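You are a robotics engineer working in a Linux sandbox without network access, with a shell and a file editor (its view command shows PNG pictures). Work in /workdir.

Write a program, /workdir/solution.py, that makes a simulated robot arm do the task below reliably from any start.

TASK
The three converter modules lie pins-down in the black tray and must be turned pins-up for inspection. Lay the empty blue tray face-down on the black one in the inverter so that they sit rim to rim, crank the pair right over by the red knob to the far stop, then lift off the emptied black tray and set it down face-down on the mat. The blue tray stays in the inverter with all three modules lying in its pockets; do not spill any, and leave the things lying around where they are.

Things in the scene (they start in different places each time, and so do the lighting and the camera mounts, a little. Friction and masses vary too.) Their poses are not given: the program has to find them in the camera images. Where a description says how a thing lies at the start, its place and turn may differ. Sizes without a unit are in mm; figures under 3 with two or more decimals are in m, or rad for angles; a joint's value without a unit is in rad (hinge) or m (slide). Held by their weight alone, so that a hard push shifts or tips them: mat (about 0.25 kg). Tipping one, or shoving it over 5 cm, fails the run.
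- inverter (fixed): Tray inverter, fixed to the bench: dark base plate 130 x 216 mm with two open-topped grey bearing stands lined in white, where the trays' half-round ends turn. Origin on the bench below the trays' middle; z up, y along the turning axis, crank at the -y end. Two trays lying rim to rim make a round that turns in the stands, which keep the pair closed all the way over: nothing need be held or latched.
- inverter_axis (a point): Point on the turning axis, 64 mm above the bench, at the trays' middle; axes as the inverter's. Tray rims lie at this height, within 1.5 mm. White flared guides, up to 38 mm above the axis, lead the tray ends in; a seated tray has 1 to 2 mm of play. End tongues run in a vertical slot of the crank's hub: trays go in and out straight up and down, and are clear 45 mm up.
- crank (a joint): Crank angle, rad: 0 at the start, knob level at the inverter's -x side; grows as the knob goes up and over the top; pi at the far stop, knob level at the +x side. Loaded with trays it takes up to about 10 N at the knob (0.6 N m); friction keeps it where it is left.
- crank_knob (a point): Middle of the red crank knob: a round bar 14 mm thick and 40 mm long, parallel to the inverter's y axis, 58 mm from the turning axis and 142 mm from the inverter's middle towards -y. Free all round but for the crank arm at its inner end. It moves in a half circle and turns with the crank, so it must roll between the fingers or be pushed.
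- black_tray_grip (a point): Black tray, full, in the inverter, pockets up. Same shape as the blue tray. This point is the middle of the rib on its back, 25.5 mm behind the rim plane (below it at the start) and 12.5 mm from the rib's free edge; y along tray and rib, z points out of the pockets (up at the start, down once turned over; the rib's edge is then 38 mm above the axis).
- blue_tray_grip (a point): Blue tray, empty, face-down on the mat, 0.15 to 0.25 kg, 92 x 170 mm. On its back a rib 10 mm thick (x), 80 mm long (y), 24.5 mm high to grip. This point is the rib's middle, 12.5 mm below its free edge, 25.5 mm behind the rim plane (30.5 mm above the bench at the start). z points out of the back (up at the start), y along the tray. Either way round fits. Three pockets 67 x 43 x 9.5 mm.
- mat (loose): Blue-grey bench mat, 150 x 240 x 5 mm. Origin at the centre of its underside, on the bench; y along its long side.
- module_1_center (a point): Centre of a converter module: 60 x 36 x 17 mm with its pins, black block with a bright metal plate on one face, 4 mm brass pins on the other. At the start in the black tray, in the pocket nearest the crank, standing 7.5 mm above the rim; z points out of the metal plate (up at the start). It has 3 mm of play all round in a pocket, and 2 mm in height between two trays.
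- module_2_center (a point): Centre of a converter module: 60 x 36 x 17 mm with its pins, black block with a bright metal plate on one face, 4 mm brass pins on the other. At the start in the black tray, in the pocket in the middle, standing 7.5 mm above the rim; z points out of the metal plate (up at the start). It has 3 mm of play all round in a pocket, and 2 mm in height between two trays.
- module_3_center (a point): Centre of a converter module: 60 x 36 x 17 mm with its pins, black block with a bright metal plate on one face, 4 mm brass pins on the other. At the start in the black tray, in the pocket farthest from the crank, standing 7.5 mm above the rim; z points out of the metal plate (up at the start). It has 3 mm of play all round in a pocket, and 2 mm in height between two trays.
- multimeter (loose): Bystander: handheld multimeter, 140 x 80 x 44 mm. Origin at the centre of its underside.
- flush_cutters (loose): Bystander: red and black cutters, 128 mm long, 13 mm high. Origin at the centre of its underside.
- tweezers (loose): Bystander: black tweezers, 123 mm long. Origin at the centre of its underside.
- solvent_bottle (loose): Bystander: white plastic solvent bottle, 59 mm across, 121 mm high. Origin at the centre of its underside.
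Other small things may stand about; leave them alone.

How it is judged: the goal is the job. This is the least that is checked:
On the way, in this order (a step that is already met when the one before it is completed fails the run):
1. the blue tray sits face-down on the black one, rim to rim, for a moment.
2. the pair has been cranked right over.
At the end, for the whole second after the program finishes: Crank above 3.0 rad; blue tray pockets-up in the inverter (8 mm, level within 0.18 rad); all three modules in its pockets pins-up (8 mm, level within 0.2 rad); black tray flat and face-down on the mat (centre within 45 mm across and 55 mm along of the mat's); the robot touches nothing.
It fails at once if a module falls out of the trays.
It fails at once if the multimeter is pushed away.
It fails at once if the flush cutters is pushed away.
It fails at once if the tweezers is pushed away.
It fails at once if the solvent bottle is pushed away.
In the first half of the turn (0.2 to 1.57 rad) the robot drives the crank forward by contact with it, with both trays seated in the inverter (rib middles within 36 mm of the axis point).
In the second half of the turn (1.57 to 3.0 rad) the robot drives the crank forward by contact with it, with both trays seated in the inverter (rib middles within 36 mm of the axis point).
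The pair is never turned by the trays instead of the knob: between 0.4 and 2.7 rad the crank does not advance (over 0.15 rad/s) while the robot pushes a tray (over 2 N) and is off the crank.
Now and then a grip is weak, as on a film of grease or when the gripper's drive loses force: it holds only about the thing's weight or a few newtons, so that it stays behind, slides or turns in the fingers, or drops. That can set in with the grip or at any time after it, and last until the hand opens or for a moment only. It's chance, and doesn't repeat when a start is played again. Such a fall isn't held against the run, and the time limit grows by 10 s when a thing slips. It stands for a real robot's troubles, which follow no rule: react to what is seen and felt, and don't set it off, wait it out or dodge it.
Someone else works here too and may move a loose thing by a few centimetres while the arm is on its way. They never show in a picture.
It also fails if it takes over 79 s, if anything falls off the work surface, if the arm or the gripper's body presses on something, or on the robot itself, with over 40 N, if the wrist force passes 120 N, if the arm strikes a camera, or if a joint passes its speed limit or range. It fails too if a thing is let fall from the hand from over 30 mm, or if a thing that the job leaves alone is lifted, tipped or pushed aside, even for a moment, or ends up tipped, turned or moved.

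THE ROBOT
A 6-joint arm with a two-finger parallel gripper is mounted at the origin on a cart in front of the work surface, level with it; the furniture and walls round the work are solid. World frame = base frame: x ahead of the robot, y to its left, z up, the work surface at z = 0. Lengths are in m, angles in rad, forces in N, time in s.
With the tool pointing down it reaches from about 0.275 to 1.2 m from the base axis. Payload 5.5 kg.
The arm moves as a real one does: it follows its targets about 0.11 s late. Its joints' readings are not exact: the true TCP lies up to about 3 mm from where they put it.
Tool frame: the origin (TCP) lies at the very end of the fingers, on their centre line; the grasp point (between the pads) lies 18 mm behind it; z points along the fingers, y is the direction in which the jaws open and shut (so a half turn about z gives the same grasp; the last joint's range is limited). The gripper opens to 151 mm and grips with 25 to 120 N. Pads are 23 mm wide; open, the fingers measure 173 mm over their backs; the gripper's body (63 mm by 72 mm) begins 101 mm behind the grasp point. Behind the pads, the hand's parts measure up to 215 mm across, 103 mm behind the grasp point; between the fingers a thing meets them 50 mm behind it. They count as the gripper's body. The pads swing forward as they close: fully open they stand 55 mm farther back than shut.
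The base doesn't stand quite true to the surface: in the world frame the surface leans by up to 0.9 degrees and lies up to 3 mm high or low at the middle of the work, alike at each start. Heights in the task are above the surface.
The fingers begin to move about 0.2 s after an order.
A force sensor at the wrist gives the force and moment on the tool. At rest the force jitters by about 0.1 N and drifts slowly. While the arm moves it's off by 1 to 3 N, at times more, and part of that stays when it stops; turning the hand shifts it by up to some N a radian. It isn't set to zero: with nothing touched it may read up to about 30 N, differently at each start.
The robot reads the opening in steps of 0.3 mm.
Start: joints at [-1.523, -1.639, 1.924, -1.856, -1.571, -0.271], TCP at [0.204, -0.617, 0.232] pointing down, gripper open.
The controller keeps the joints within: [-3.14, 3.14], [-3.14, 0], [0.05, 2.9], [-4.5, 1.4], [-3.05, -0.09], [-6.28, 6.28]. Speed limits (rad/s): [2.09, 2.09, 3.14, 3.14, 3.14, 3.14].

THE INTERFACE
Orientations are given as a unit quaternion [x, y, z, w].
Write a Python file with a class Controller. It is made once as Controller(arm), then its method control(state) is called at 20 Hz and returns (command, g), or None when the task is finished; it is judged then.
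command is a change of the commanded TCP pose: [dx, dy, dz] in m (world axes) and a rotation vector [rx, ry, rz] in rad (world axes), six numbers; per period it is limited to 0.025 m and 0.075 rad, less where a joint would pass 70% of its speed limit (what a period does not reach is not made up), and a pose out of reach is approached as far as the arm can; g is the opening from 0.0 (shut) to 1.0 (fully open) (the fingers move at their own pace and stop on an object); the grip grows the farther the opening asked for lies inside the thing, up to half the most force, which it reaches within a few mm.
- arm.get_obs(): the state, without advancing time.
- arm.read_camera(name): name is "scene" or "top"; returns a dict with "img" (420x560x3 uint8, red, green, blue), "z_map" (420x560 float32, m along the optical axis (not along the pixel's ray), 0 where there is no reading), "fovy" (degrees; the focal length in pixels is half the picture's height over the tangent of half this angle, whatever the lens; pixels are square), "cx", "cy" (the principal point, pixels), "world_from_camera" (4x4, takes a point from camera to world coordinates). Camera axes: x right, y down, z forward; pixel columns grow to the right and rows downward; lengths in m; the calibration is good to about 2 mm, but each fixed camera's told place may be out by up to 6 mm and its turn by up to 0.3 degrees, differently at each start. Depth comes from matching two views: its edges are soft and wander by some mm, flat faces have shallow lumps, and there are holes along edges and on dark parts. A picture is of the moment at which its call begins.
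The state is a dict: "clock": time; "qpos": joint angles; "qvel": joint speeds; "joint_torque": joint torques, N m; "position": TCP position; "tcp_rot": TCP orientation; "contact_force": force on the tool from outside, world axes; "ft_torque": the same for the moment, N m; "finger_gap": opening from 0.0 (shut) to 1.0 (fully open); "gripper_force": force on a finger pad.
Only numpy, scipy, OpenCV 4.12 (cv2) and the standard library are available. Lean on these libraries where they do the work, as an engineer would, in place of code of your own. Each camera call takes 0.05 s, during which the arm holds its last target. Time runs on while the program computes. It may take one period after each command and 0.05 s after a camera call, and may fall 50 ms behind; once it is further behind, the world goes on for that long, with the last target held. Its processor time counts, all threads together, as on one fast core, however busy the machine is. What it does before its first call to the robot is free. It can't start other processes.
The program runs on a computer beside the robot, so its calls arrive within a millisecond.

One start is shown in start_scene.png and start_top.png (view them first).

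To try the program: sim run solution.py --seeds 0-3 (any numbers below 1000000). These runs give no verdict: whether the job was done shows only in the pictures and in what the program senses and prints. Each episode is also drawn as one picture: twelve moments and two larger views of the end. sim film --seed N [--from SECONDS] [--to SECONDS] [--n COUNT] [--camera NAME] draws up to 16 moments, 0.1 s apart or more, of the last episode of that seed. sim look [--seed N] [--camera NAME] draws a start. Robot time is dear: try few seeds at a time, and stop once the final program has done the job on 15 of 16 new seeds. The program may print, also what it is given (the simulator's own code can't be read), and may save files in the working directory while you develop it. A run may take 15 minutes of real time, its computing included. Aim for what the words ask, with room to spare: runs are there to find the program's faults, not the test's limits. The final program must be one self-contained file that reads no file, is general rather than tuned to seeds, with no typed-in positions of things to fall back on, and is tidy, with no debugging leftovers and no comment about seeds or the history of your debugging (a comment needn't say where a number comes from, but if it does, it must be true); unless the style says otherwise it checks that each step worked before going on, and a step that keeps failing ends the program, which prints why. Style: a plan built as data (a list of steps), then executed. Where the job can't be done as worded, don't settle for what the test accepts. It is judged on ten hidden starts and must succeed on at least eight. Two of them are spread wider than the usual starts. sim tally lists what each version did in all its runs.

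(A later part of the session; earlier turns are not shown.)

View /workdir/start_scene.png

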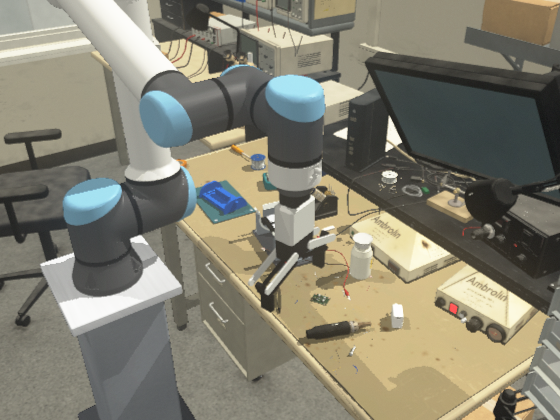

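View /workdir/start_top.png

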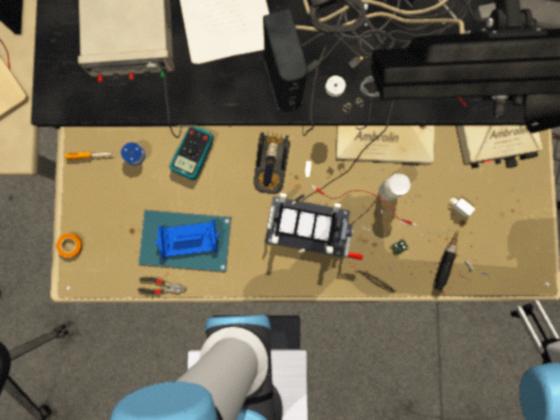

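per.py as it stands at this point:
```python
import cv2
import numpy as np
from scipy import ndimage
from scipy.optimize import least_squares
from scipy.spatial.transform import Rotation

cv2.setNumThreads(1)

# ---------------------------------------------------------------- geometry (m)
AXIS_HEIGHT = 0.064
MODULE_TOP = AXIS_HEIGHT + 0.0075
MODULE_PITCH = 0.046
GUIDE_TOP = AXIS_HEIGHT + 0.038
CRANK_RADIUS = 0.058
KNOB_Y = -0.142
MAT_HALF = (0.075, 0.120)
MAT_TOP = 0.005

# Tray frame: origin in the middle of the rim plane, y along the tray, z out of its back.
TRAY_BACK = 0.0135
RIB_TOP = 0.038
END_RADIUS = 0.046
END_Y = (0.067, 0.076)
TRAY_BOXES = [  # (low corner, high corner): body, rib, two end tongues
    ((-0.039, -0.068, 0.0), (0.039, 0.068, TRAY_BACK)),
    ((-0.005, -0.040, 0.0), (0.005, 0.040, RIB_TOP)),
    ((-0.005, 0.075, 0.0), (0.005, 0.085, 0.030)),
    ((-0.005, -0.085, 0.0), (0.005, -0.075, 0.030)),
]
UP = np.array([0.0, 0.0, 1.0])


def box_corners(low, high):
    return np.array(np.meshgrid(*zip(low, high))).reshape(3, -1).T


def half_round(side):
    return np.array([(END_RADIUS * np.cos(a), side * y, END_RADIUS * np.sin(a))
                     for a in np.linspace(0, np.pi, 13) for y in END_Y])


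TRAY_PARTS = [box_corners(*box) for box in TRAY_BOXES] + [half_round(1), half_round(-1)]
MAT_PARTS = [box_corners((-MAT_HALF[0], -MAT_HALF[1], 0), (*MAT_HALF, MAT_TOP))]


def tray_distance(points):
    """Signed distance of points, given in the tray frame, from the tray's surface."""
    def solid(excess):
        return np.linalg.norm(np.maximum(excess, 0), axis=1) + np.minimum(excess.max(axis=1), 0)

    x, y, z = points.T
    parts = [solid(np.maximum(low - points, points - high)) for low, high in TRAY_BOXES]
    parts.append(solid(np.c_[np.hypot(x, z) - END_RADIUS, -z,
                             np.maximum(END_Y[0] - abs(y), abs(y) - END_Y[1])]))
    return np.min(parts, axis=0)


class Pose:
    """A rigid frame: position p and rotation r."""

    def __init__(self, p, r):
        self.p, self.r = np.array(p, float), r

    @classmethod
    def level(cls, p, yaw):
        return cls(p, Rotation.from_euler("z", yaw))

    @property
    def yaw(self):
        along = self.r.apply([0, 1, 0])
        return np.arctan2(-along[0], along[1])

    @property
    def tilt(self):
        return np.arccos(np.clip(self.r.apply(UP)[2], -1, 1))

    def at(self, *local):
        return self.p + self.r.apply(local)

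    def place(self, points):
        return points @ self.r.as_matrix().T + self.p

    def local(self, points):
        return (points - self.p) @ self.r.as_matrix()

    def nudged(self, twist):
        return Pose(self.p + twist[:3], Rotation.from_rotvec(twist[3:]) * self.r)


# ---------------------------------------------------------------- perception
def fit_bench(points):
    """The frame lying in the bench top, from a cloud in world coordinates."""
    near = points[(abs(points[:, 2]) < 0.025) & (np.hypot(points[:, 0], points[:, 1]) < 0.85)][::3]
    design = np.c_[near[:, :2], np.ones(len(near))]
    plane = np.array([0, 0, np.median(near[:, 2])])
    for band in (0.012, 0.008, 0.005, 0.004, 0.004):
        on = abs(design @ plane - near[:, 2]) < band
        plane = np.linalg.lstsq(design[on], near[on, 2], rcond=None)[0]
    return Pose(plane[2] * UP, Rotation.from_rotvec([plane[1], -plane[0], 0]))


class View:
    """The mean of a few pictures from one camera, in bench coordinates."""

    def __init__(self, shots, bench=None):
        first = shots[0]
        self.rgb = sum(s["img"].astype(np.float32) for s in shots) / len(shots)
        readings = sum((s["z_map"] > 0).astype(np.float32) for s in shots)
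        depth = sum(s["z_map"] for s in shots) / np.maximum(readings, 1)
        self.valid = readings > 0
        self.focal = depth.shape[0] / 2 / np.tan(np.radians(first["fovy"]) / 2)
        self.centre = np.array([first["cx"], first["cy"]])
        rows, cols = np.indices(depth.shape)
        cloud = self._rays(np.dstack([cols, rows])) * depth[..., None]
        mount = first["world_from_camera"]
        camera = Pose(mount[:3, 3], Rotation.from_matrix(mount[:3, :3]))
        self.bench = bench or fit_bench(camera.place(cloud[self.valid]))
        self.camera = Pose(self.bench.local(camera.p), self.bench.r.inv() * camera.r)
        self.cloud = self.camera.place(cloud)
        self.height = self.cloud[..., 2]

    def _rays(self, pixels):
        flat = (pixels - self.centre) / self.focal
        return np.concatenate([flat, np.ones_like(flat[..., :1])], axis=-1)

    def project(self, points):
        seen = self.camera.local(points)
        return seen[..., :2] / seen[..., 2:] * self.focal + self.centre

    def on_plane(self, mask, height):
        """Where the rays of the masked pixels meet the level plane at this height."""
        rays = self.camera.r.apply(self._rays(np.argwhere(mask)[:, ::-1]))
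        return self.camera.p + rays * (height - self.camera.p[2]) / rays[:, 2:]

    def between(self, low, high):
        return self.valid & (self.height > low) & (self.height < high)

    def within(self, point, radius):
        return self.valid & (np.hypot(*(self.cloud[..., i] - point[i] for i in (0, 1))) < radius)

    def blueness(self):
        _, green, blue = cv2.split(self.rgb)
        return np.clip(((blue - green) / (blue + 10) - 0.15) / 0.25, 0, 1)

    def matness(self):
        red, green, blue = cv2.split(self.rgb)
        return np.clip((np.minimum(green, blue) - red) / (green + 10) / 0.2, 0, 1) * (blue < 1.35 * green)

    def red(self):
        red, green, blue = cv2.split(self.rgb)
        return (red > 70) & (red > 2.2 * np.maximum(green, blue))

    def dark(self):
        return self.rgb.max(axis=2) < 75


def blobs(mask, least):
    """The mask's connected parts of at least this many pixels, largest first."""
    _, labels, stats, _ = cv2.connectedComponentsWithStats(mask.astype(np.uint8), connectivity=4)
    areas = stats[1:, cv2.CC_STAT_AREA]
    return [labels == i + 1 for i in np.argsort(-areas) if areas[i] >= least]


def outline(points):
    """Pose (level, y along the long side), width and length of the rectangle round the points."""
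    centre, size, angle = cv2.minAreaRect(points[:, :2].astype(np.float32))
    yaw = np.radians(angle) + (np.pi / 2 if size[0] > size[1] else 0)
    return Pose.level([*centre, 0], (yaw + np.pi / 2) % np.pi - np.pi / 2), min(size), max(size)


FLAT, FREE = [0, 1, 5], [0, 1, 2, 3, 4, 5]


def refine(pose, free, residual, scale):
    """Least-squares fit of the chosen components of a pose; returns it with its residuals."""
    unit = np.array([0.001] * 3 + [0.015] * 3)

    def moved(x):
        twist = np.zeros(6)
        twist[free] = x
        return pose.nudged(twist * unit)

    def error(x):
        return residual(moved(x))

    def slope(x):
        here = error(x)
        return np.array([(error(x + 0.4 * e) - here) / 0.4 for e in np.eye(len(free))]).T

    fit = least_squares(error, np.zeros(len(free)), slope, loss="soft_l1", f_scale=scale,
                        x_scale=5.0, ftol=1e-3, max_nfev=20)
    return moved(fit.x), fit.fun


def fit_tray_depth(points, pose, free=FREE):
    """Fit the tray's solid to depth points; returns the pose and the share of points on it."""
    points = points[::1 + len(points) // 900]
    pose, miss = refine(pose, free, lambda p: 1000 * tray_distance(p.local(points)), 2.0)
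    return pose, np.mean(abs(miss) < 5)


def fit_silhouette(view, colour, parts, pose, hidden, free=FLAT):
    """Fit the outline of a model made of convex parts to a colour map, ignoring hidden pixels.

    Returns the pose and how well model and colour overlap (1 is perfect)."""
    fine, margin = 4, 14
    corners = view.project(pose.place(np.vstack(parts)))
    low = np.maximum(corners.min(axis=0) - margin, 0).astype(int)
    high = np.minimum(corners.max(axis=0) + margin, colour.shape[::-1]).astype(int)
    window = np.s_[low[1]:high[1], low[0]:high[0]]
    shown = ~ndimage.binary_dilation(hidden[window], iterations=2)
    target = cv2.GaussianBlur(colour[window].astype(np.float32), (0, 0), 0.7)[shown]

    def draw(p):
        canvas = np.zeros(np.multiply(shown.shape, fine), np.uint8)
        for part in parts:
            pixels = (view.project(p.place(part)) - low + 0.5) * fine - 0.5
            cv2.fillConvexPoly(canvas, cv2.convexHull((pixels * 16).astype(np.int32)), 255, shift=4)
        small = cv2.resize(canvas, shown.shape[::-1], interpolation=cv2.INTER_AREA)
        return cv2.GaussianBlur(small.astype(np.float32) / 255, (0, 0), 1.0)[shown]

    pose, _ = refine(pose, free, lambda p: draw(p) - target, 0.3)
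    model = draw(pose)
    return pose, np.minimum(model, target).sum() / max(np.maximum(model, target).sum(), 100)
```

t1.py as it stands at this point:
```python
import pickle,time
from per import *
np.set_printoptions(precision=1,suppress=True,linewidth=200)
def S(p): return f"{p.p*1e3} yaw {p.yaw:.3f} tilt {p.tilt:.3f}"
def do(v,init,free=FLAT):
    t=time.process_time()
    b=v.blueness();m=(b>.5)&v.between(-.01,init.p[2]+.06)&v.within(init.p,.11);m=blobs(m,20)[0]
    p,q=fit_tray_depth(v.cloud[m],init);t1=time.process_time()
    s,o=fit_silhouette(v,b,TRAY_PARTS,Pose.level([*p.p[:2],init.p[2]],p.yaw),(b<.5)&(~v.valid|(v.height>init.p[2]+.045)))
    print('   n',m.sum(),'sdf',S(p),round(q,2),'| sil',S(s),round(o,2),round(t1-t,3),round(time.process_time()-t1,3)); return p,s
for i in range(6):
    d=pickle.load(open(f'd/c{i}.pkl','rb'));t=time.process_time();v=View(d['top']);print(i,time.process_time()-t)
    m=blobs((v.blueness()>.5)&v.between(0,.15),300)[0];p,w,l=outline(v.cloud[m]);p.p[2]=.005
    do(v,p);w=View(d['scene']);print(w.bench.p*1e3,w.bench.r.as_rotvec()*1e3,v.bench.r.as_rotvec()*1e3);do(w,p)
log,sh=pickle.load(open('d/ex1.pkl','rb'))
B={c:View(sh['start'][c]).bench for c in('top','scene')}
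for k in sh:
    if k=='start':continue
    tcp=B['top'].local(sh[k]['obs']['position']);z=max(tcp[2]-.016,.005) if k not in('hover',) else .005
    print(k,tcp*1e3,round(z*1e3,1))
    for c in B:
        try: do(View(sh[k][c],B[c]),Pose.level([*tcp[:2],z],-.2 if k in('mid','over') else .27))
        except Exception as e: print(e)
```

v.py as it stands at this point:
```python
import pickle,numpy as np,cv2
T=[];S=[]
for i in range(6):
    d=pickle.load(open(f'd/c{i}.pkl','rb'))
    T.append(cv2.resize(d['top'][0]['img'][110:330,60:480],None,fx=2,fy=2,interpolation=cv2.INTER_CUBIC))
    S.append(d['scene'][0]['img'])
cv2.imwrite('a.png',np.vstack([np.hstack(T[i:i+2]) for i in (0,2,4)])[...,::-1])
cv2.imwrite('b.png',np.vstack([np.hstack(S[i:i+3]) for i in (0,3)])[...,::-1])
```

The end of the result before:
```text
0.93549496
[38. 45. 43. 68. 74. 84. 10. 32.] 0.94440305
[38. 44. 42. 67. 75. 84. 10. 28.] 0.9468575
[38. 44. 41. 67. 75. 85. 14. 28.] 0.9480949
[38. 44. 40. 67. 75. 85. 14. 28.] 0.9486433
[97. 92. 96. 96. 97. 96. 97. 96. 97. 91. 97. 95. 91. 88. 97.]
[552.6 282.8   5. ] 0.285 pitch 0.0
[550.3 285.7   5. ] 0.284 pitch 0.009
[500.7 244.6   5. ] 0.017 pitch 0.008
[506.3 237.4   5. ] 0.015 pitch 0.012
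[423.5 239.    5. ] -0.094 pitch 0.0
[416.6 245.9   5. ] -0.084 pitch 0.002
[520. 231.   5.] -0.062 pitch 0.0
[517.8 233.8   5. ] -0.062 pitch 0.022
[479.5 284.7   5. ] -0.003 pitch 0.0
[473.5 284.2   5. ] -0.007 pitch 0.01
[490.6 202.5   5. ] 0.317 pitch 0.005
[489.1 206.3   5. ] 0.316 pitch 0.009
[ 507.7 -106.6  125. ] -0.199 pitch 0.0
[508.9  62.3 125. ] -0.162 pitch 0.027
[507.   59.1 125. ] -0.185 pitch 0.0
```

```bash
cd /workdir; cat > solution.py <<'E'
"""Turn three converter modules pins-up with the tray inverter.

The job is the list PLAN at the end of the file.  Each stage of it is a list of steps and a test
that the top camera must confirm; a stage that fails is tried again from a fresh look.

The top camera finds the things.  The scene camera, which the arm does not hide, takes a last look
before the hand comes down.  Heights and fits are felt with the wrist's force sensor.
Everything is worked out in bench coordinates: z is the height above the bench top.
"""
from collections import namedtuple

import cv2
import numpy as np
from scipy import ndimage
from scipy.optimize import least_squares
from scipy.spatial.transform import Rotation, Slerp

cv2.setNumThreads(1)

# ------------------------------------------------------------------ the things (m)
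AXIS_HEIGHT = 0.064
GUIDE_TOP = AXIS_HEIGHT + 0.038
CRANK_RADIUS = 0.058
KNOB_Y = -0.142
MODULE_SIZE = (0.036, 0.060)
MODULE_TOP = AXIS_HEIGHT + 0.0075
POCKET_PITCH = 0.046
MAT_HALF = (0.075, 0.120)
MAT_TOP = 0.005

# Tray frame: origin in the middle of the rim plane, y along the tray, z out of its back.
TRAY_HALF = (0.046, 0.085)
TRAY_BACK = 0.0135
RIB_TOP = 0.038
END_RADIUS, END_TOP, END_Y = 0.045, 0.041, (0.067, 0.075)
TRAY_BOXES = [  # (low corner, high corner) of the body, the rib and the two end tongues
    ((-0.038, -0.068, 0.0), (0.038, 0.068, TRAY_BACK)),
    ((-0.005, -0.040, 0.0), (0.005, 0.040, RIB_TOP)),
    ((-0.005, 0.070, 0.014), (0.005, 0.085, 0.030)),
    ((-0.005, -0.085, 0.014), (0.005, -0.070, 0.030)),
]

# ------------------------------------------------------------------ the robot (m, s, N)
PERIOD = 0.05
FULL_GAP = 0.151
OPEN_GAP = 0.040        # opening for going down over a rib or the knob
PAD_SWING = 0.004       # how far the pads move forward when closing from OPEN_GAP
EMPTY_GAP = 0.003       # below this there is nothing between the pads
KNOB_GAP = 0.011        # a light grip, in which the knob can turn
KNOB_DEPTH = 0.020      # knob's centre behind the finger tips
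TIP_HEIGHT = TRAY_BACK + 0.003  # finger tips above the rim plane of a held tray
HAND_HALF = (0.060, 0.035)
LOOKOUT = (0.28, -0.46, 0.20)   # where the arm waits out of the top camera's way
TOOL_DOWN = Rotation.from_quat([1, -1, 0, 0])  # fingers down, jaws along x
YIELD_RATE = 0.0004     # m/s of giving way per newton
TOUCH_FORCE = 4.0
UP = np.array([0.0, 0.0, 1.0])


class Failed(Exception):
    """A step did not work; the message says why."""


class Pose:
    """A rigid frame with position p and rotation r."""

    def __init__(self, p, r):
        self.p, self.r = np.array(p, float), r

    @classmethod
    def level(cls, p, yaw):
        return cls(p, Rotation.from_euler("z", yaw))

    @property
    def up(self):
        return self.r.apply(UP)

    @property
    def yaw(self):
        along = self.r.apply([0, 1, 0])
        return np.arctan2(-along[0], along[1])

    @property
    def tilt(self):
        return np.arccos(np.clip(self.up[2], -1, 1))

    def place(self, points):
        return np.asarray(points) @ self.r.as_matrix().T + self.p

    def local(self, points):
        return (points - self.p) @ self.r.as_matrix()

    def shifted(self, shift):
        return Pose(self.p + shift, self.r)

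    def raised(self, height):
        return self.shifted(height * self.up)


def turn_between(a, b):
    """Yaw from pose a to pose b, for things that look the same after half a turn."""
    return (b.yaw - a.yaw + np.pi / 2) % np.pi - np.pi / 2


def box_corners(low, high):
    return np.array(np.meshgrid(*zip(low, high))).reshape(3, -1).T


def half_round(side):
    return np.array([(END_RADIUS * np.cos(a), side * y, min(END_RADIUS * np.sin(a), END_TOP))
                     for a in np.linspace(0, np.pi, 13) for y in END_Y])


TRAY_PARTS = [box_corners(*box) for box in TRAY_BOXES] + [half_round(1), half_round(-1)]
MAT_PARTS = [box_corners((-MAT_HALF[0], -MAT_HALF[1], 0), (*MAT_HALF, MAT_TOP))]


def tray_distance(points):
    """Signed distance from the tray's surface of points given in the tray frame."""
    def solid(excess):
        return np.linalg.norm(np.maximum(excess, 0), axis=1) + np.minimum(excess.max(axis=1), 0)

    x, y, z = points.T
    parts = [solid(np.maximum(low - points, points - high)) for low, high in TRAY_BOXES]
    parts.append(solid(np.c_[np.hypot(x, z) - END_RADIUS, np.maximum(-z, z - END_TOP),
                             np.maximum(END_Y[0] - abs(y), abs(y) - END_Y[1])]))
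    return np.min(parts, axis=0)


# ================================================================== seeing
def fit_bench(points):
    """The frame lying in the bench top, from a cloud in world coordinates."""
    near = points[(abs(points[:, 2]) < 0.025) & (np.hypot(points[:, 0], points[:, 1]) < 0.85)][::3]
    design = np.c_[near[:, :2], np.ones(len(near))]
    plane = np.array([0, 0, np.median(near[:, 2])])
    for band in (0.012, 0.008, 0.005, 0.004, 0.004):
        on = abs(design @ plane - near[:, 2]) < band
        plane = np.linalg.lstsq(design[on], near[on, 2], rcond=None)[0]
    return Pose(plane[2] * UP, Rotation.from_rotvec([plane[1], -plane[0], 0]))


class View:
    """The mean of a few pictures from one camera, with its depth in bench coordinates."""

    def __init__(self, shots, bench=None):
        first = shots[0]
        self.rgb = sum(s["img"].astype(np.float32) for s in shots) / len(shots)
        readings = sum((s["z_map"] > 0).astype(np.float32) for s in shots)
        depth = sum(s["z_map"] for s in shots) / np.maximum(readings, 1)
        self.valid = readings > 0
        self.focal = depth.shape[0] / 2 / np.tan(np.radians(first["fovy"]) / 2)
        self.centre = np.array([first["cx"], first["cy"]])
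        rows, cols = np.indices(depth.shape)
        cloud = self._rays(np.dstack([cols, rows])) * depth[..., None]
        mount = first["world_from_camera"]
        camera = Pose(mount[:3, 3], Rotation.from_matrix(mount[:3, :3]))
        self.bench = bench or fit_bench(camera.place(cloud[self.valid]))
        self.camera = Pose(self.bench.local(camera.p), self.bench.r.inv() * camera.r)
        self.cloud = self.camera.place(cloud)
        self.height = cv2.medianBlur(self.cloud[..., 2].astype(np.float32), 3)

    def _rays(self, pixels):
        flat = (pixels - self.centre) / self.focal
        return np.concatenate([flat, np.ones_like(flat[..., :1])], axis=-1)

    def project(self, points):
        seen = self.camera.local(points)
        return seen[..., :2] / seen[..., 2:] * self.focal + self.centre

    def on_plane(self, mask, height):
        """Where the rays of the masked pixels meet the level plane at this height."""
        rays = self.camera.r.apply(self._rays(np.argwhere(mask)[:, ::-1]))
        return self.camera.p + rays * (height - self.camera.p[2]) / rays[:, 2:]

    def between(self, low, high):
        return (self.height > low) & (self.height < high)

    def within(self, point, radius):
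        return np.hypot(self.cloud[..., 0] - point[0], self.cloud[..., 1] - point[1]) < radius

    def blueness(self):
        _, green, blue = cv2.split(self.rgb)
        return np.clip(((blue - green) / (blue + 10) - 0.15) / 0.25, 0, 1)

    def matness(self):
        red, green, blue = cv2.split(self.rgb)
        teal = np.clip((np.minimum(green, blue) - red) / (green + 10) / 0.2, 0, 1)
        return teal * (blue < 1.35 * green)

    def red(self):
        red, green, blue = cv2.split(self.rgb)
        return (red > 70) & (red > 2.2 * np.maximum(green, blue))

    def dark(self):
        red, green, blue = cv2.split(self.rgb)
        return np.maximum(np.maximum(red, green), blue) < 75


def blobs(mask, least):
    """The mask's connected parts of at least this many pixels, largest first."""
    _, labels, stats, _ = cv2.connectedComponentsWithStats(mask.astype(np.uint8), connectivity=4)
    areas = stats[1:, cv2.CC_STAT_AREA]
    return [labels == i + 1 for i in np.argsort(-areas) if areas[i] >= least]


def grown(mask, pixels):
    return cv2.dilate(mask.astype(np.uint8), np.ones((2 * pixels + 1,) * 2, np.uint8)) > 0


def outline(points, height=0.0):
    """The rectangle round the points: its level pose (y along the long side) and its two sides."""
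    centre, size, angle = cv2.minAreaRect(points[:, :2].astype(np.float32))
    yaw = np.radians(angle) + (np.pi / 2 if size[0] > size[1] else 0)
    return Pose.level([*centre, height], (yaw + np.pi / 2) % np.pi - np.pi / 2), np.sort(size)


# The components of a pose that a fit may change: x, y, z, and the turns about them.
SLIDE, FLAT, SWING, FREE = [0, 1], [0, 1, 5], [0, 1, 3], [0, 1, 2, 3, 4, 5]


def refine(pose, free, residual, scale):
    """Robust least-squares fit of some components of a pose."""
    unit = np.array([0.001] * 3 + [0.015] * 3)

    def moved(x):
        twist = np.zeros(6)
        twist[free] = x * unit[free]
        return Pose(pose.p + twist[:3], Rotation.from_rotvec(twist[3:]) * pose.r)

    def error(x):
        return residual(moved(x))

    def slope(x):
        return np.array([(error(x + h) - error(x - h)) for h in 0.5 * np.eye(len(free))]).T

    return moved(least_squares(error, np.zeros(len(free)), slope, loss="soft_l1", f_scale=scale,
                               x_scale=5.0, ftol=1e-3, max_nfev=25).x)


def fit_silhouette(view, colour, parts, pose, hidden, free):
    """Fit a model of convex parts to a colour map, leaving out the hidden pixels.

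    Returns the pose, or None if model and colour do not overlap well."""
    fine, margin = 4, 14
    corners = view.project(pose.place(np.vstack(parts)))
    low = np.maximum(corners.min(axis=0) - margin, 0).astype(int)
    high = np.minimum(corners.max(axis=0) + margin, colour.shape[::-1]).astype(int)
    if (high - low < margin).any():
        return None
    window = np.s_[low[1]:high[1], low[0]:high[0]]
    shown = ~ndimage.binary_dilation(hidden[window], iterations=2)
    target = cv2.GaussianBlur(colour[window].astype(np.float32), (0, 0), 0.7)[shown]
    if target.sum() < 120:
        return None

    def draw(p):
        canvas = np.zeros(np.multiply(shown.shape, fine), np.uint8)
        for part in parts:
            pixels = (view.project(p.place(part)) - low + 0.5) * fine - 0.5
            cv2.fillConvexPoly(canvas, cv2.convexHull((pixels * 16).astype(np.int32)), 255, shift=4)
        small = cv2.resize(canvas, shown.shape[::-1], interpolation=cv2.INTER_AREA)
        return cv2.GaussianBlur(small.astype(np.float32) / 255, (0, 0), 1.0)[shown]

    pose = refine(pose, free, lambda p: draw(p) - target, 0.3)
    model = draw(pose)
    return pose if np.minimum(model, target).sum() > 0.75 * np.maximum(model, target).sum() else None


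def fit_tray_solid(points):
    """The pose of a face-down tray from depth points on it, or None if they are something else."""
    points = points[::1 + len(points) // 900]
    guess, _ = outline(points, np.median(points[:, 2]) - TRAY_BACK)
    normal = np.linalg.eigh(np.cov(points.T))[1][:, 0]
    guess.r = Rotation.align_vectors(normal * np.sign(normal[2]), UP)[0] * guess.r
    pose = refine(guess, FREE, lambda p: 1000 * tray_distance(p.local(points)), 2.0)
    local = pose.local(points)
    on_tray = abs(tray_distance(local)) < 0.006
    has_rib = np.sum((abs(local[:, 0]) < 0.008) & (abs(local[:, 1]) < 0.04) & (local[:, 2] > 0.025)) > 10
    return pose if on_tray.mean() > 0.75 and has_rib else None


def follow_blue_tray(view, guess, free):
    """Fit the blue tray's outline near where it should be; the arm may hide part of it."""
    blue = view.blueness()
    near = view.within(guess.p, 0.15) & view.between(guess.p[2] - 0.05, guess.p[2] + 0.09)
    parts = blobs((blue > 0.5) & near, 60)
    if not parts:
        return None
    hidden = (blue < 0.5) & (view.height > guess.p[2] + END_TOP + 0.004)
    return fit_silhouette(view, blue * grown(parts[0], 3), TRAY_PARTS, guess, hidden, free)


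def find_blue_tray(view):
    for part in blobs((view.blueness() > 0.5) & view.between(-0.01, 0.19) & view.valid, 500):
        pose = fit_tray_solid(view.cloud[part])
        if pose:
            if pose.tilt < 0.05:
                pose = Pose.level(pose.p, pose.yaw)
            return follow_blue_tray(view, pose, FLAT) or pose
    return None


def find_black_tray(view, first_view):
    """The face-down black tray: a dark, raised patch that was not there at the start."""
    new = ~first_view.dark() | (view.height > first_view.height + 0.006)
    raised = view.between(0.0105, 0.19) & view.valid
    for part in blobs(view.dark() & new & raised & (view.matness() < 0.7), 600):
        pose = fit_tray_solid(view.cloud[part])
        if pose:
            return pose
    return None


def find_mat(view, guess=None):
    colour = view.matness()
    flat = (colour > 0.5) & view.between(-0.012, 0.018)
    parts = blobs(flat & view.within(guess.p, 0.22) if guess else flat, 300)
    if not parts:
        return None
    guess = guess or outline(view.on_plane(parts[0], MAT_TOP))[0]
    hidden = (view.height > 0.018) | (view.blueness() > 0.5)
    return fit_silhouette(view, colour * grown(flat, 2), MAT_PARTS, guess, hidden, FLAT)


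def find_inverter(view):
    """The inverter's pose, from the three bright module plates and the red knob beside them."""
    brightness = view.rgb.min(axis=2)
    for knob_pixels in blobs(view.red() & view.between(0.04, 0.09), 25):
        knob = view.on_plane(knob_pixels, AXIS_HEIGHT).mean(axis=0)
        band = view.between(MODULE_TOP - 0.016, MODULE_TOP + 0.012) & view.within(knob, 0.25)
        if not band.any():
            continue
        bright = np.percentile(brightness[band], 90)
        for share in (0.6, 0.75, 0.45):
            plates = [view.on_plane(part, MODULE_TOP)
                      for part in blobs(band & (brightness > share * bright), 150)]
            centres = [p.mean(axis=0) for p in plates if abs(outline(p)[1] - MODULE_SIZE).max() < 0.009]
            if len(centres) != 3:
                continue
            middle = np.mean(centres, axis=0)
            dx, dy = (middle - knob)[:2]
            reach = np.hypot(dx, dy)
            if abs(reach - np.hypot(CRANK_RADIUS, KNOB_Y)) < 0.012:
                return Pose.level([*middle[:2], 0], np.arctan2(-dx, dy) + np.arcsin(CRANK_RADIUS / reach))
    return None


def find_crank_angle(view, inverter):
    sweep = view.within(inverter.place([0, KNOB_Y, 0]), CRANK_RADIUS + 0.025)
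    parts = blobs(view.red() & sweep & view.between(0.04, 0.14), 20)
    if not parts:
        return None
    height = np.percentile(view.height[parts[0]], 75) - 0.004
    x, _, z = inverter.local(view.on_plane(parts[0], height).mean(axis=0))
    return np.arctan2(max(z - AXIS_HEIGHT, 0.0), -x)


def pockets_pins_up(view, inverter):
    """For each pocket of the tray in the inverter: does it show a module's black side?"""
    patch = np.array([(x, y, MODULE_TOP) for x in np.linspace(-0.02, 0.02, 9)
                      for y in np.linspace(-0.01, 0.01, 5)])
    black_side = (view.rgb.max(axis=2) < 120) & (view.blueness() < 0.5) & view.between(0.058, 0.080)
    result = []
    for y in (-POCKET_PITCH, 0, POCKET_PITCH):
        cols, rows = view.project(inverter.place(patch + [0, y, 0])).round().astype(int).T
        result.append(bool(black_side[rows, cols].mean() > 0.6))
    return result


def tallest_along(view, start, end, half):
    """Height of the tallest thing under a rectangle of these half sides carried from start to end."""
    corners = box_corners((-half[0], -half[1], 0), (*half, 0))
    swept = np.vstack([pose.place(corners)[:, :2] for pose in (start, end)])
    hull = cv2.convexHull(swept.astype(np.float32))
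    things = view.between(0.02, 0.18) & (view.cloud[..., 2] < 0.18)
    points = np.c_[view.cloud[things][:, :2], view.height[things]]
    boxed = ((points[:, :2] > swept.min(axis=0) - 0.01) & (points[:, :2] < swept.max(axis=0) + 0.01)).all(axis=1)
    points = points[boxed]
    for x, y, z in points[np.argsort(-points[:, 2])]:
        if cv2.pointPolygonTest(hull, (x, y), True) > -0.01:
            return z
    return 0.02


# ================================================================== moving
class Hand:
    """Motions, as generators that yield one command per period.

    Poses are those of the finger tips in bench coordinates, with z pointing back up the tool."""

    def __init__(self, state, bench):
        self.state, self.bench = state, bench
        self.target = self.pose
        self.opening = OPEN_GAP
        self.carrying = False
        self.zero = state["contact_force"]

    @property
    def pose(self):
        tool = Rotation.from_quat(self.state["tcp_rot"])
        return Pose(self.bench.local(self.state["position"]), self.bench.r.inv() * tool * TOOL_DOWN.inv())

    @property
    def force(self):
        return self.bench.r.inv().apply(self.state["contact_force"] - self.zero)

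    @property
    def gap(self):
        return self.state["finger_gap"] * FULL_GAP

    @property
    def squeeze(self):
        return self.state["gripper_force"]

    def step(self, pose):
        """Command this pose for one period."""
        change = np.array([pose.p - self.target.p, (pose.r * self.target.r.inv()).as_rotvec()])
        self.target = pose
        yield self.bench.r.apply(change).ravel(), self.opening / FULL_GAP
        if self.carrying and self.gap < EMPTY_GAP:
            self.carrying = False
            raise Failed("the tray slipped out of the fingers")

    def wait(self, seconds):
        for _ in range(round(seconds / PERIOD)):
            yield from self.step(self.target)

    def tare(self):
        readings = []
        for _ in range(2):
            yield from self.step(self.target)
            readings.append(self.state["contact_force"])
        self.zero = np.mean(readings, axis=0)

    def move(self, *waypoints, speed=0.40):
        """Free motion through waypoints, with rounded corners; stops if it runs into something."""
        poses = [self.target, *waypoints]
        spans = [max(np.linalg.norm(b.p - a.p) / speed, abs(b.p[2] - a.p[2]) / 0.22,
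                     (b.r * a.r.inv()).magnitude() / 0.8, 1e-3) for a, b in zip(poses, poses[1:])]
        knots = np.r_[0, np.cumsum(spans)]
        ramp = 6 if knots[-1] > 0.2 else 3
        times = np.clip(PERIOD * np.arange(2 - ramp, knots[-1] / PERIOD + ramp), 0, knots[-1])

        def smooth(values):
            return np.convolve(values, np.ones(ramp) / ramp, "valid")

        path = np.array([smooth(np.interp(times, knots, [w.p[i] for w in poses])) for i in range(3)]).T
        turns = Slerp(knots, Rotation.concatenate([w.r for w in poses]))(np.minimum(smooth(times), knots[-1]))
        before = self.force
        for p, r in zip(path, turns):
            yield from self.step(Pose(p, r))
            if np.linalg.norm(self.force) > np.linalg.norm(before) + 25:
                yield from self.step(Pose(self.target.p + np.clip(self.pose.p - p, -0.02, 0.02), r))
                raise Failed("the hand ran into something")

    def travel(self, *waypoints, speed=0.40):
        """Move, come to rest, and make up anything that the arm's speed limit cut off."""
        for route in (waypoints, waypoints[-1:]):
            yield from self.move(*route, speed=speed)
            yield from self.wait(0.15)
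            for _ in range(10):
                if abs(self.state["qvel"]).max() < 0.015:
                    break
                yield from self.wait(PERIOD)
            if np.linalg.norm(self.pose.p - self.target.p) < 0.002:
                return
            self.target = self.pose
        raise Failed("the arm cannot reach its goal")

    def give_way(self, free_force=1.5):
        """This period's shift, square to the tool, that eases the sideways force."""
        up = self.target.up
        sideways = self.force - (self.force @ up) * up
        size = np.linalg.norm(sideways)
        return sideways * max(0.0, 1 - free_force / max(size, 1e-6)) * YIELD_RATE * PERIOD * 1.5

    def descend(self, expected, doubt, beyond, press=0.0):
        """Go down along the tool until something stops the hand.

        The stop should come within `doubt` of the point `expected`, where the hand creeps; it is
        searched for down to `beyond` below that.  With `press`, the hand keeps pushing with that
        force and gives way sideways, so that a tray slides down its guides.
        Returns how far above the expected point it stopped, or None if nothing was met."""
        yield from self.tare()
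        up = self.target.up
        touching, heights = False, []
        for _ in range(round(8 / PERIOD)):
            push = self.force @ up
            above = (self.pose.p - expected) @ up
            lead = (self.pose.p - self.target.p) @ up
            if np.linalg.norm(self.force) < TOUCH_FORCE:
                drop = PERIOD * (0.035 if above - lead > doubt and not touching else 0.010)
            elif push > TOUCH_FORCE and not touching:
                touching, drop = True, -max(lead - 0.0003, 0)
                if not press:
                    yield from self.step(self.target.raised(lead + 0.001))
                    return above
            else:
                drop = PERIOD * YIELD_RATE * max(press - push, -10) if press else PERIOD * 0.010
            heights = heights + [above] if push > 0.6 * press > 0 else []
            if len(heights) > 6 and heights[-7] - above < 0.0004:
                return above
            if above - lead < -beyond:
                return None
            yield from self.step(self.target.shifted(self.give_way() - drop * up))
        return above

    def draw_up(self, distance, speed):
        """Rise straight up, giving way sideways; fails if the load sticks."""
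        risen = 0.0
        while risen < distance:
            load = np.linalg.norm(self.force)
            if self.force[2] < -30:
                raise Failed("the tray is stuck")
            rise = PERIOD * min(speed if load < 10 else 0.008, 0.02 + 10 * risen)
            risen += rise
            yield from self.step(self.target.shifted(self.give_way() + rise * UP))

    def grip(self, opening):
        """Close on a thing and centre the hand on it; returns whether the grip is firm."""
        self.opening = opening
        firm = 0
        for _ in range(round(1.1 / PERIOD)):
            yield from self.step(self.target.shifted(self.give_way()))
            firm = firm + 1 if self.squeeze > 12 else 0
            if firm >= 3 and np.linalg.norm(self.give_way()) < 4e-5:
                break
        return firm >= 3 and EMPTY_GAP < self.gap < 0.018

    def release(self):
        self.carrying = False
        self.opening = OPEN_GAP
        yield from self.step(Pose(self.pose.p, self.target.r))
        for _ in range(round(1.5 / PERIOD)):
            if self.gap > OPEN_GAP - 0.012:
                return
            yield from self.step(self.target)
        raise Failed("the fingers do not open")


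# ================================================================== the job
class Job:
    """What is known about the scene, the steps of the plan and the tests of its stages."""

    def __init__(self, arm):
        self.arm = arm
        self.first_view = self.view = View(self.shots("top", 4))
        self.scene_bench = View(self.shots("scene", 1)).bench
        self.hand = Hand(arm.get_obs(), self.view.bench)
        self.inverter = self.mat = self.tray = self.grip_pose = self.crank = None
        self.offset = np.zeros(3)  # from where the top camera sees a point to where the arm finds it
        self.calibrated = False
        self.knob_y = KNOB_Y - 0.004

    # -------------------------------------------------------------- helpers
    def shots(self, camera, count):
        return [self.arm.read_camera(camera) for _ in range(count)]

    def top_view(self):
        return View(self.shots("top", 3), self.first_view.bench)

    def scene_view(self):
        return View(self.shots("scene", 2), self.scene_bench)

    def holding(self, tray):
        """The hand's pose when it holds a tray that the top camera sees at this pose."""
        return tray.raised(TIP_HEIGHT).shifted(self.offset)

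    def held(self):
        """The pose of the tray in the hand, as the top camera should see it."""
        return self.hand.pose.shifted(-self.offset).raised(-TIP_HEIGHT)

    def seat(self):
        return self.inverter.raised(AXIS_HEIGHT)

    def go(self, goal):
        """Up, across above everything on the way, and down to the goal."""
        hand = self.hand
        half, hanging = (TRAY_HALF, TIP_HEIGHT) if hand.carrying else (HAND_HALF, 0.0)
        tallest = tallest_along(self.view, hand.target, goal, half)
        clear = tallest + 0.03 + hanging + self.offset[2]
        start, end = (Pose([*pose.p[:2], max(pose.p[2], clear)], pose.r) for pose in (hand.target, goal))
        yield from hand.travel(start, end, goal, speed=0.30 if hand.carrying else 0.42)

    def updated(self, known, seen):
        """A thing's pose after a second look with the scene camera, which has its own error."""
        if seen is None:
            return known
        shift = (seen.p - known.p) * [1, 1, 0]
        if np.linalg.norm(shift) > 0.015 or abs(turn_between(known, seen)) > 0.08:
            print("  it has been moved")
            return seen.shifted(-self.offset * [1, 1, 0])
        if not self.calibrated:
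            self.offset[:2] = shift[:2] / 2
        return known

    def check_level_in_hand(self):
        seen = follow_blue_tray(self.scene_view(), self.held(), SWING)
        if seen and seen.tilt > 0.12:
            raise Failed(f"the tray has turned {seen.tilt:.2f} rad in the fingers")

    def knob_grip(self, angle):
        knob = [-CRANK_RADIUS * np.cos(angle), self.knob_y, AXIS_HEIGHT + CRANK_RADIUS * np.sin(angle)]
        return Pose(self.inverter.place(knob) + self.offset - KNOB_DEPTH * UP, self.inverter.r)

    # -------------------------------------------------------------- steps
    def survey(self):
        self.inverter = find_inverter(self.view)
        self.mat = find_mat(self.view)
        if not (self.inverter and self.mat):
            raise Failed(f"cannot see the {'mat' if self.inverter else 'inverter with its modules'}")
        # The bench is known to lie near z = 0 for the arm, more closely than the camera can tell.
        self.offset[2] = -self.view.bench.place((self.inverter.p + self.mat.p) / 2)[2]
        yield from self.hand.tare()

    def approach_tray(self, colour):
        self.tray = find_blue_tray(self.view) if colour == "blue" else find_black_tray(self.view, self.first_view)
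        if not self.tray or self.tray.tilt > 0.6:
            raise Failed(f"cannot see the {colour} tray lying face-down")
        if self.is_seated(self.tray) and colour == "black":
            self.tray = self.seat()
        yield from self.go(self.holding(self.tray).raised(0.042))

    def look_again_at_tray(self):
        tray = self.updated(self.tray, follow_blue_tray(self.scene_view(), self.tray, FLAT))
        self.tray = tray
        yield from self.hand.travel(self.holding(tray).raised(0.034))

    def grasp_rib(self):
        """Feel for the tray's back on both sides of the rib, back off a little, and close."""
        hand = self.hand
        touch = self.holding(self.tray).raised(TRAY_BACK - TIP_HEIGHT - PAD_SWING)
        above = yield from hand.descend(touch.p, 0.004 if self.calibrated else 0.007, 0.014)
        if above is None or above > 0.012:
            raise Failed("the fingers did not come down beside the rib")
        if not self.calibrated:
            self.offset[2] += above
            above = 0.0
        yield from hand.move(self.holding(self.tray).raised(above))
        if not (yield from hand.grip(0.0)):
            raise Failed("no firm grip on the rib")
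        hand.carrying = True
        self.grip_pose = hand.target

    def lift(self):
        """Straight up: slowly until clear of the inverter's guides, if the tray is in them."""
        in_guides = np.linalg.norm(self.tray.p[:2] - self.inverter.p[:2]) < 0.12
        yield from self.hand.draw_up(*((0.05, 0.05) if in_guides else (0.012, 0.08)))

    def sight_tray_in_hand(self):
        """Show the held tray to the top camera, which ties the camera's frame to the arm's."""
        spot = self.view.camera.p + [0.04, 0.15, 0]
        spot[2] = max(GUIDE_TOP + 0.03, self.held().p[2])
        yield from self.go(self.holding(Pose(spot, self.inverter.r)))
        expected = self.held()
        seen = follow_blue_tray(self.top_view(), expected, SLIDE)
        if not seen or np.linalg.norm(seen.p - expected.p) > 0.025:
            raise Failed("the tray is not seen where the hand should hold it")
        self.offset[:2] -= (seen.p - expected.p)[:2]
        self.calibrated = True
        self.check_level_in_hand()

    def lay_tray_in_inverter(self):
        seated = self.holding(self.seat())
        yield from self.go(seated.raised(GUIDE_TOP - AXIS_HEIGHT + 0.02))
        self.check_level_in_hand()
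        yield from self.hand.move(seated.raised(GUIDE_TOP - AXIS_HEIGHT + 0.004))
        above = yield from self.hand.descend(seated.p, 0.005, 0.012, press=12.0)
        if above is None or above > 0.018:
            raise Failed("the tray does not go down onto the black one")

    def grasp_knob(self):
        hand = self.hand
        self.crank = find_crank_angle(self.view, self.inverter)
        if self.crank is None:
            raise Failed("cannot see the knob")
        if self.crank < 0.1:
            self.crank = 0.0
        grip = self.knob_grip(self.crank)
        yield from self.go(grip.raised(KNOB_DEPTH + 0.015))
        if (yield from hand.descend(grip.p, 0.0, 0.0)) is not None:
            self.knob_y -= 0.005
            raise Failed("a finger came down on the crank")
        if not (yield from hand.grip(KNOB_GAP)):
            raise Failed("no firm grip on the knob")

    def turn_crank(self):
        """Carry the knob round its half circle, then press it onto the far stop."""
        hand = self.hand
        across = self.inverter.r.apply([1, 0, 0])
        slack = hand.target.p - self.knob_grip(self.crank).p
        angle, loose = self.crank, 0
        while angle < np.pi:
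            rate = min(0.85, 0.2 + 2.5 * (angle - self.crank), 0.25 + 2.5 * (np.pi - angle))
            angle = min(angle + rate * PERIOD, np.pi)
            outward = np.sin(angle) * UP - np.cos(angle) * across
            strain = hand.force @ outward
            strain -= np.clip(strain, -4, 4)
            slack += strain * (outward @ across) * across * YIELD_RATE * PERIOD
            yield from hand.step(self.knob_grip(angle).shifted(slack))
            loose = loose + 1 if hand.squeeze < 0.5 else 0
            if loose > 3:
                raise Failed("the knob slipped out of the fingers")
            if np.linalg.norm(hand.force) > 60:
                raise Failed("the crank is jammed")
        for _ in range(round(1.2 / PERIOD)):
            if hand.force[2] > 28:
                break
            yield from hand.step(hand.target.shifted(hand.give_way() - 0.012 * PERIOD * UP))

    def lay_tray_on_mat(self):
        def resting():
            return self.holding(self.mat.raised(MAT_TOP))

        self.mat = find_mat(self.view) or self.mat
        yield from self.go(resting().raised(0.06))
        self.mat = self.updated(self.mat, find_mat(self.scene_view(), self.mat))
        yield from self.hand.travel(resting().raised(0.03))
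        if (yield from self.hand.descend(resting().p, 0.005, 0.015, press=8.0)) is None:
            raise Failed("the tray does not touch the mat")

    def let_go(self):
        yield from self.hand.release()
        yield from self.hand.move(self.hand.target.raised(0.035))

    def stand_back(self):
        yield from self.go(Pose.level(LOOKOUT, 0.0))
        self.view = self.top_view()

    def recover(self):
        """After a failed step: set down whatever is held, and get out of the camera's way."""
        hand = self.hand
        try:
            if hand.carrying and np.linalg.norm((hand.pose.p - self.grip_pose.p)[:2]) < 0.01:
                yield from hand.descend(self.grip_pose.p, 0.005, 0.015, press=8.0)
            elif hand.carrying:
                yield from self.lay_tray_on_mat()
        except Failed:
            if hand.carrying:
                raise
        yield from self.let_go()
        yield from self.stand_back()

    # -------------------------------------------------------------- tests: None, or what is wrong
    def is_seated(self, tray):
        x, y, z = self.seat().local(tray.p)
        return (np.hypot(x, y) < 0.008 and abs(z) < 0.0045 and tray.tilt < 0.07
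                and abs(turn_between(tray, self.inverter)) < 0.08)

    def things_found(self):
        return None if self.inverter and self.mat else "the inverter and the mat are not both found"

    def blue_tray_seated(self):
        tray = find_blue_tray(self.view)
        return None if tray and self.is_seated(tray) else "the blue tray is not seated rim to rim"

    def pair_turned_over(self):
        angle = find_crank_angle(self.view, self.inverter)
        if angle is None or angle < 3.03:
            return "the knob is not at the far stop"
        tray = find_black_tray(self.view, self.first_view)
        return None if tray and self.is_seated(tray) else "the black tray is not level on top"

    def black_tray_on_mat(self):
        tray = find_black_tray(self.view, self.first_view)
        self.mat = find_mat(self.view) or self.mat
        if tray:
            x, y, z = self.mat.local(tray.p)
            if abs(x) < 0.029 and abs(y) < 0.04 and abs(z - MAT_TOP) < 0.005 and tray.tilt < 0.06:
                return None
        return "the black tray is not flat on the mat"

    def modules_pins_up(self):
        pockets = pockets_pins_up(self.view, self.inverter)
        return None if all(pockets) else f"pins-up modules seen in the pockets: {pockets}"


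Stage = namedtuple("Stage", "name tries steps test")

PLAN = [
    Stage("find the inverter and the mat", 2, [
        (Job.survey,),
    ], Job.things_found),
    Stage("lay the blue tray on the black one", 4, [
        (Job.approach_tray, "blue"),
        (Job.look_again_at_tray,),
        (Job.grasp_rib,),
        (Job.lift,),
        (Job.sight_tray_in_hand,),
        (Job.lay_tray_in_inverter,),
        (Job.let_go,),
        (Job.stand_back,),
    ], Job.blue_tray_seated),
    Stage("crank the pair over", 4, [
        (Job.grasp_knob,),
        (Job.turn_crank,),
        (Job.let_go,),
        (Job.stand_back,),
    ], Job.pair_turned_over),
    Stage("put the black tray on the mat", 4, [
        (Job.approach_tray, "black"),
        (Job.grasp_rib,),
        (Job.lift,),
        (Job.lay_tray_on_mat,),
        (Job.let_go,),
        (Job.stand_back,),
    ], Job.black_tray_on_mat),
    Stage("inspect the modules", 1, [], Job.modules_pins_up),
]


class Controller:
    def __init__(self, arm):
        self.job = Job(arm)
        self.commands = self.execute(PLAN)

    def control(self, state):
        self.job.hand.state = state
        return next(self.commands, None)

    def say(self, text):
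        print(f"{self.job.hand.state['clock']:5.1f} s  {text}")

    def execute(self, plan):
        try:
            for stage in plan:
                yield from self.run_stage(stage)
            self.say("the job is done")
        except Failed as reason:
            self.say(f"giving up: {reason}")

    def run_stage(self, stage):
        for _ in range(stage.tries):
            try:
                for step, *arguments in stage.steps:
                    yield from step(self.job, *arguments)
            except Failed as reason:
                self.say(f"{step.__name__}: {reason}")
                yield from self.job.recover()
            fault = stage.test(self.job)
            self.say(f"{stage.name}: {fault or 'done'}")
            if not fault:
                return
        raise Failed(f"could not {stage.name}")
E
cat > t4.py <<'E'
import pickle,time
from solution import *
np.set_printoptions(precision=1,suppress=True,linewidth=200)
def S(p): return p and f"{p.p*1e3} yaw {p.yaw:.3f} tilt {p.tilt:.3f}"
for i in range(6):
    d=pickle.load(open(f'd/c{i}.pkl','rb'));v=View(d['top']);w=View(d['scene'][:1]);t=time.process_time()
    inv=find_inverter(v);m=find_mat(v);b=find_blue_tray(v);print(i,time.process_time()-t)
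    plates=[v.on_plane(p,MODULE_TOP) for p in blobs(v.between(.056,.083)&(v.rgb.min(2)>140)&v.within(inv.p,.08),150)]
    print(' inv',S(inv),find_crank_angle(v,inv),[inv.local(p.mean(0))[:2]*1e3 for p in plates])
    g=[inv.local(v.on_plane(p,.097).mean(0))[:2]*1e3 for p in blobs(v.between(.075,.11)&(v.rgb.min(2)>140)&v.within(inv.p,.105)&~v.within(inv.p,.078),8)];print('   guides',g)
    print(' mat',S(m),S(find_mat(w,m)));print(' blue',S(b),S(follow_blue_tray(w,b,FLAT)));t=time.process_time()
    print(tallest_along(v,b,inv,TRAY_HALF),time.process_time()-t)
E
OMP_NUM_THREADS=1 OPENBLAS_NUM_THREADS=1 python3 t4.py
```

```text
0 0.09866160000000002
 inv [ 506.7 -110.1    0. ] yaw -0.208 tilt 0.000 0.005934679516501631 [array([-0.6,  0.2]), array([-0.1, 45.6]), array([  0.5, -45.8])]
   guides [array([ -2.9, -99.5]), array([-0.3, 91.3]), array([ 56.6, -70.7]), array([58.2, 70.3]), array([-54.6,  72.8]), array([-54.2, -68.3])]
 mat [547.  275.5   0. ] yaw 0.042 tilt 0.000 [545.6 277.4   0. ] yaw 0.038 tilt 0.000
 blue [552.6 282.9   5.2] yaw 0.286 tilt 0.000 [549.7 284.6   5.2] yaw 0.287 tilt 0.000
0.14711405336856842 0.004059429999999975
1 0.07404146999999994
 inv [ 513.4 -106.5    0. ] yaw 0.207 tilt 0.000 0.0 [array([ 1.2, 45. ]), array([0.5, 0.5]), array([ -0.7, -45.3])]
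   guides [array([ -0.6, -99.1]), array([-0. , 91.8]), array([-53. ,  71.3]), array([-55.7, -69.3])]
 mat [481.1 217.2   0. ] yaw -0.001 tilt 0.000 [487.3 214.2   0. ] yaw 0.008 tilt 0.000
 blue [500.7 244.4   5. ] yaw 0.016 tilt 0.000 [506.  236.6   5. ] yaw 0.010 tilt 0.000
0.16248084604740143 0.003997510000000037
2 0.08873689000000007
 inv [ 412.1 -178.3    0. ] yaw -0.177 tilt 0.000 0.0 [array([ 0.6, 46.1]), array([-0.1, -0.2]), array([ -0.6, -45.8])]
   guides [array([-0.7, 92.3]), array([ 57.2, -69.5]), array([55.3, 72.2]), array([-56.7, -69.6]), array([  8.8, -98.9]), array([-52.7,  73. ])]
 mat [419.  246.2   0. ] yaw 0.093 tilt 0.000 [408.  256.4   0. ] yaw 0.097 tilt 0.000
 blue [423.5 238.7   5.4] yaw -0.094 tilt 0.000 [415.4 244.9   5.4] yaw -0.087 tilt 0.000
0.09805800765752792 0.003925020000000057
3 0.067044659
 inv [ 406.9 -178.2    0. ] yaw 0.048 tilt 0.000 0.0 [array([ 1.1, 45.5]), array([-0.3, -0.1]), array([ -1.1, -44.9])]
   guides [array([ -0.5, -97.7]), array([ 4.5, 92.1]), array([-55.4, -69.1]), array([-53.4,  72.5]), array([ 55.2, -69.1]), array([57.2, 71.7])]
 mat [526.  206.3   0. ] yaw -0.049 tilt 0.000 [523.  210.4   0. ] yaw -0.051 tilt 0.000
 blue [520.  230.8   4.9] yaw -0.061 tilt 0.000 [517.7 233.3   4.9] yaw -0.065 tilt 0.000
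0.09421277046203613 0.0037089700000001447
4 0.07155386000000008
 inv [499.5 -66.5   0. ] yaw -0.185 tilt 0.000 0.0 [array([ 0.3, 45.8]), array([ 0.3, -0.7]), array([ -0.4, -45.3])]
   guides [array([ -1.2, -99.5]), array([-1.6, 90.2]), array([55.2, 69.7]), array([ 54. , -71.9]), array([-54.6,  70.4]), array([-56. , -68.5])]
 mat [490.9 258.2   0. ] yaw 0.033 tilt 0.000 [483.1 259.    0. ] yaw 0.070 tilt 0.000
 blue [479.4 284.5   4.8] yaw -0.002 tilt 0.000 [473.5 282.7   4.8] yaw -0.004 tilt 0.000
0.1482514888048172 0.0038879499999999734
5 0.07445661999999986
 inv [460.6 -52.4   0. ] yaw -0.092 tilt 0.000 0.017379248537712142 [array([-0.1,  0.4]), array([ -0.9, -45.8]), array([ 1.1, 45.4])]
   guides [array([ 1.6, 90.9]), array([ -1.3, -98. ]), array([ 55.5, -70.6]), array([56.5, 72.8]), array([-54.7,  70.9]), array([-55.5, -68.3])]
 mat [493.9 212.    0. ] yaw 0.088 tilt 0.000 None
 blue [490.6 202.4   5.2] yaw 0.318 tilt 0.000 [489.1 204.6   5.2] yaw 0.323 tilt 0.000
0.09748002886772156 0.00390438999999998
```

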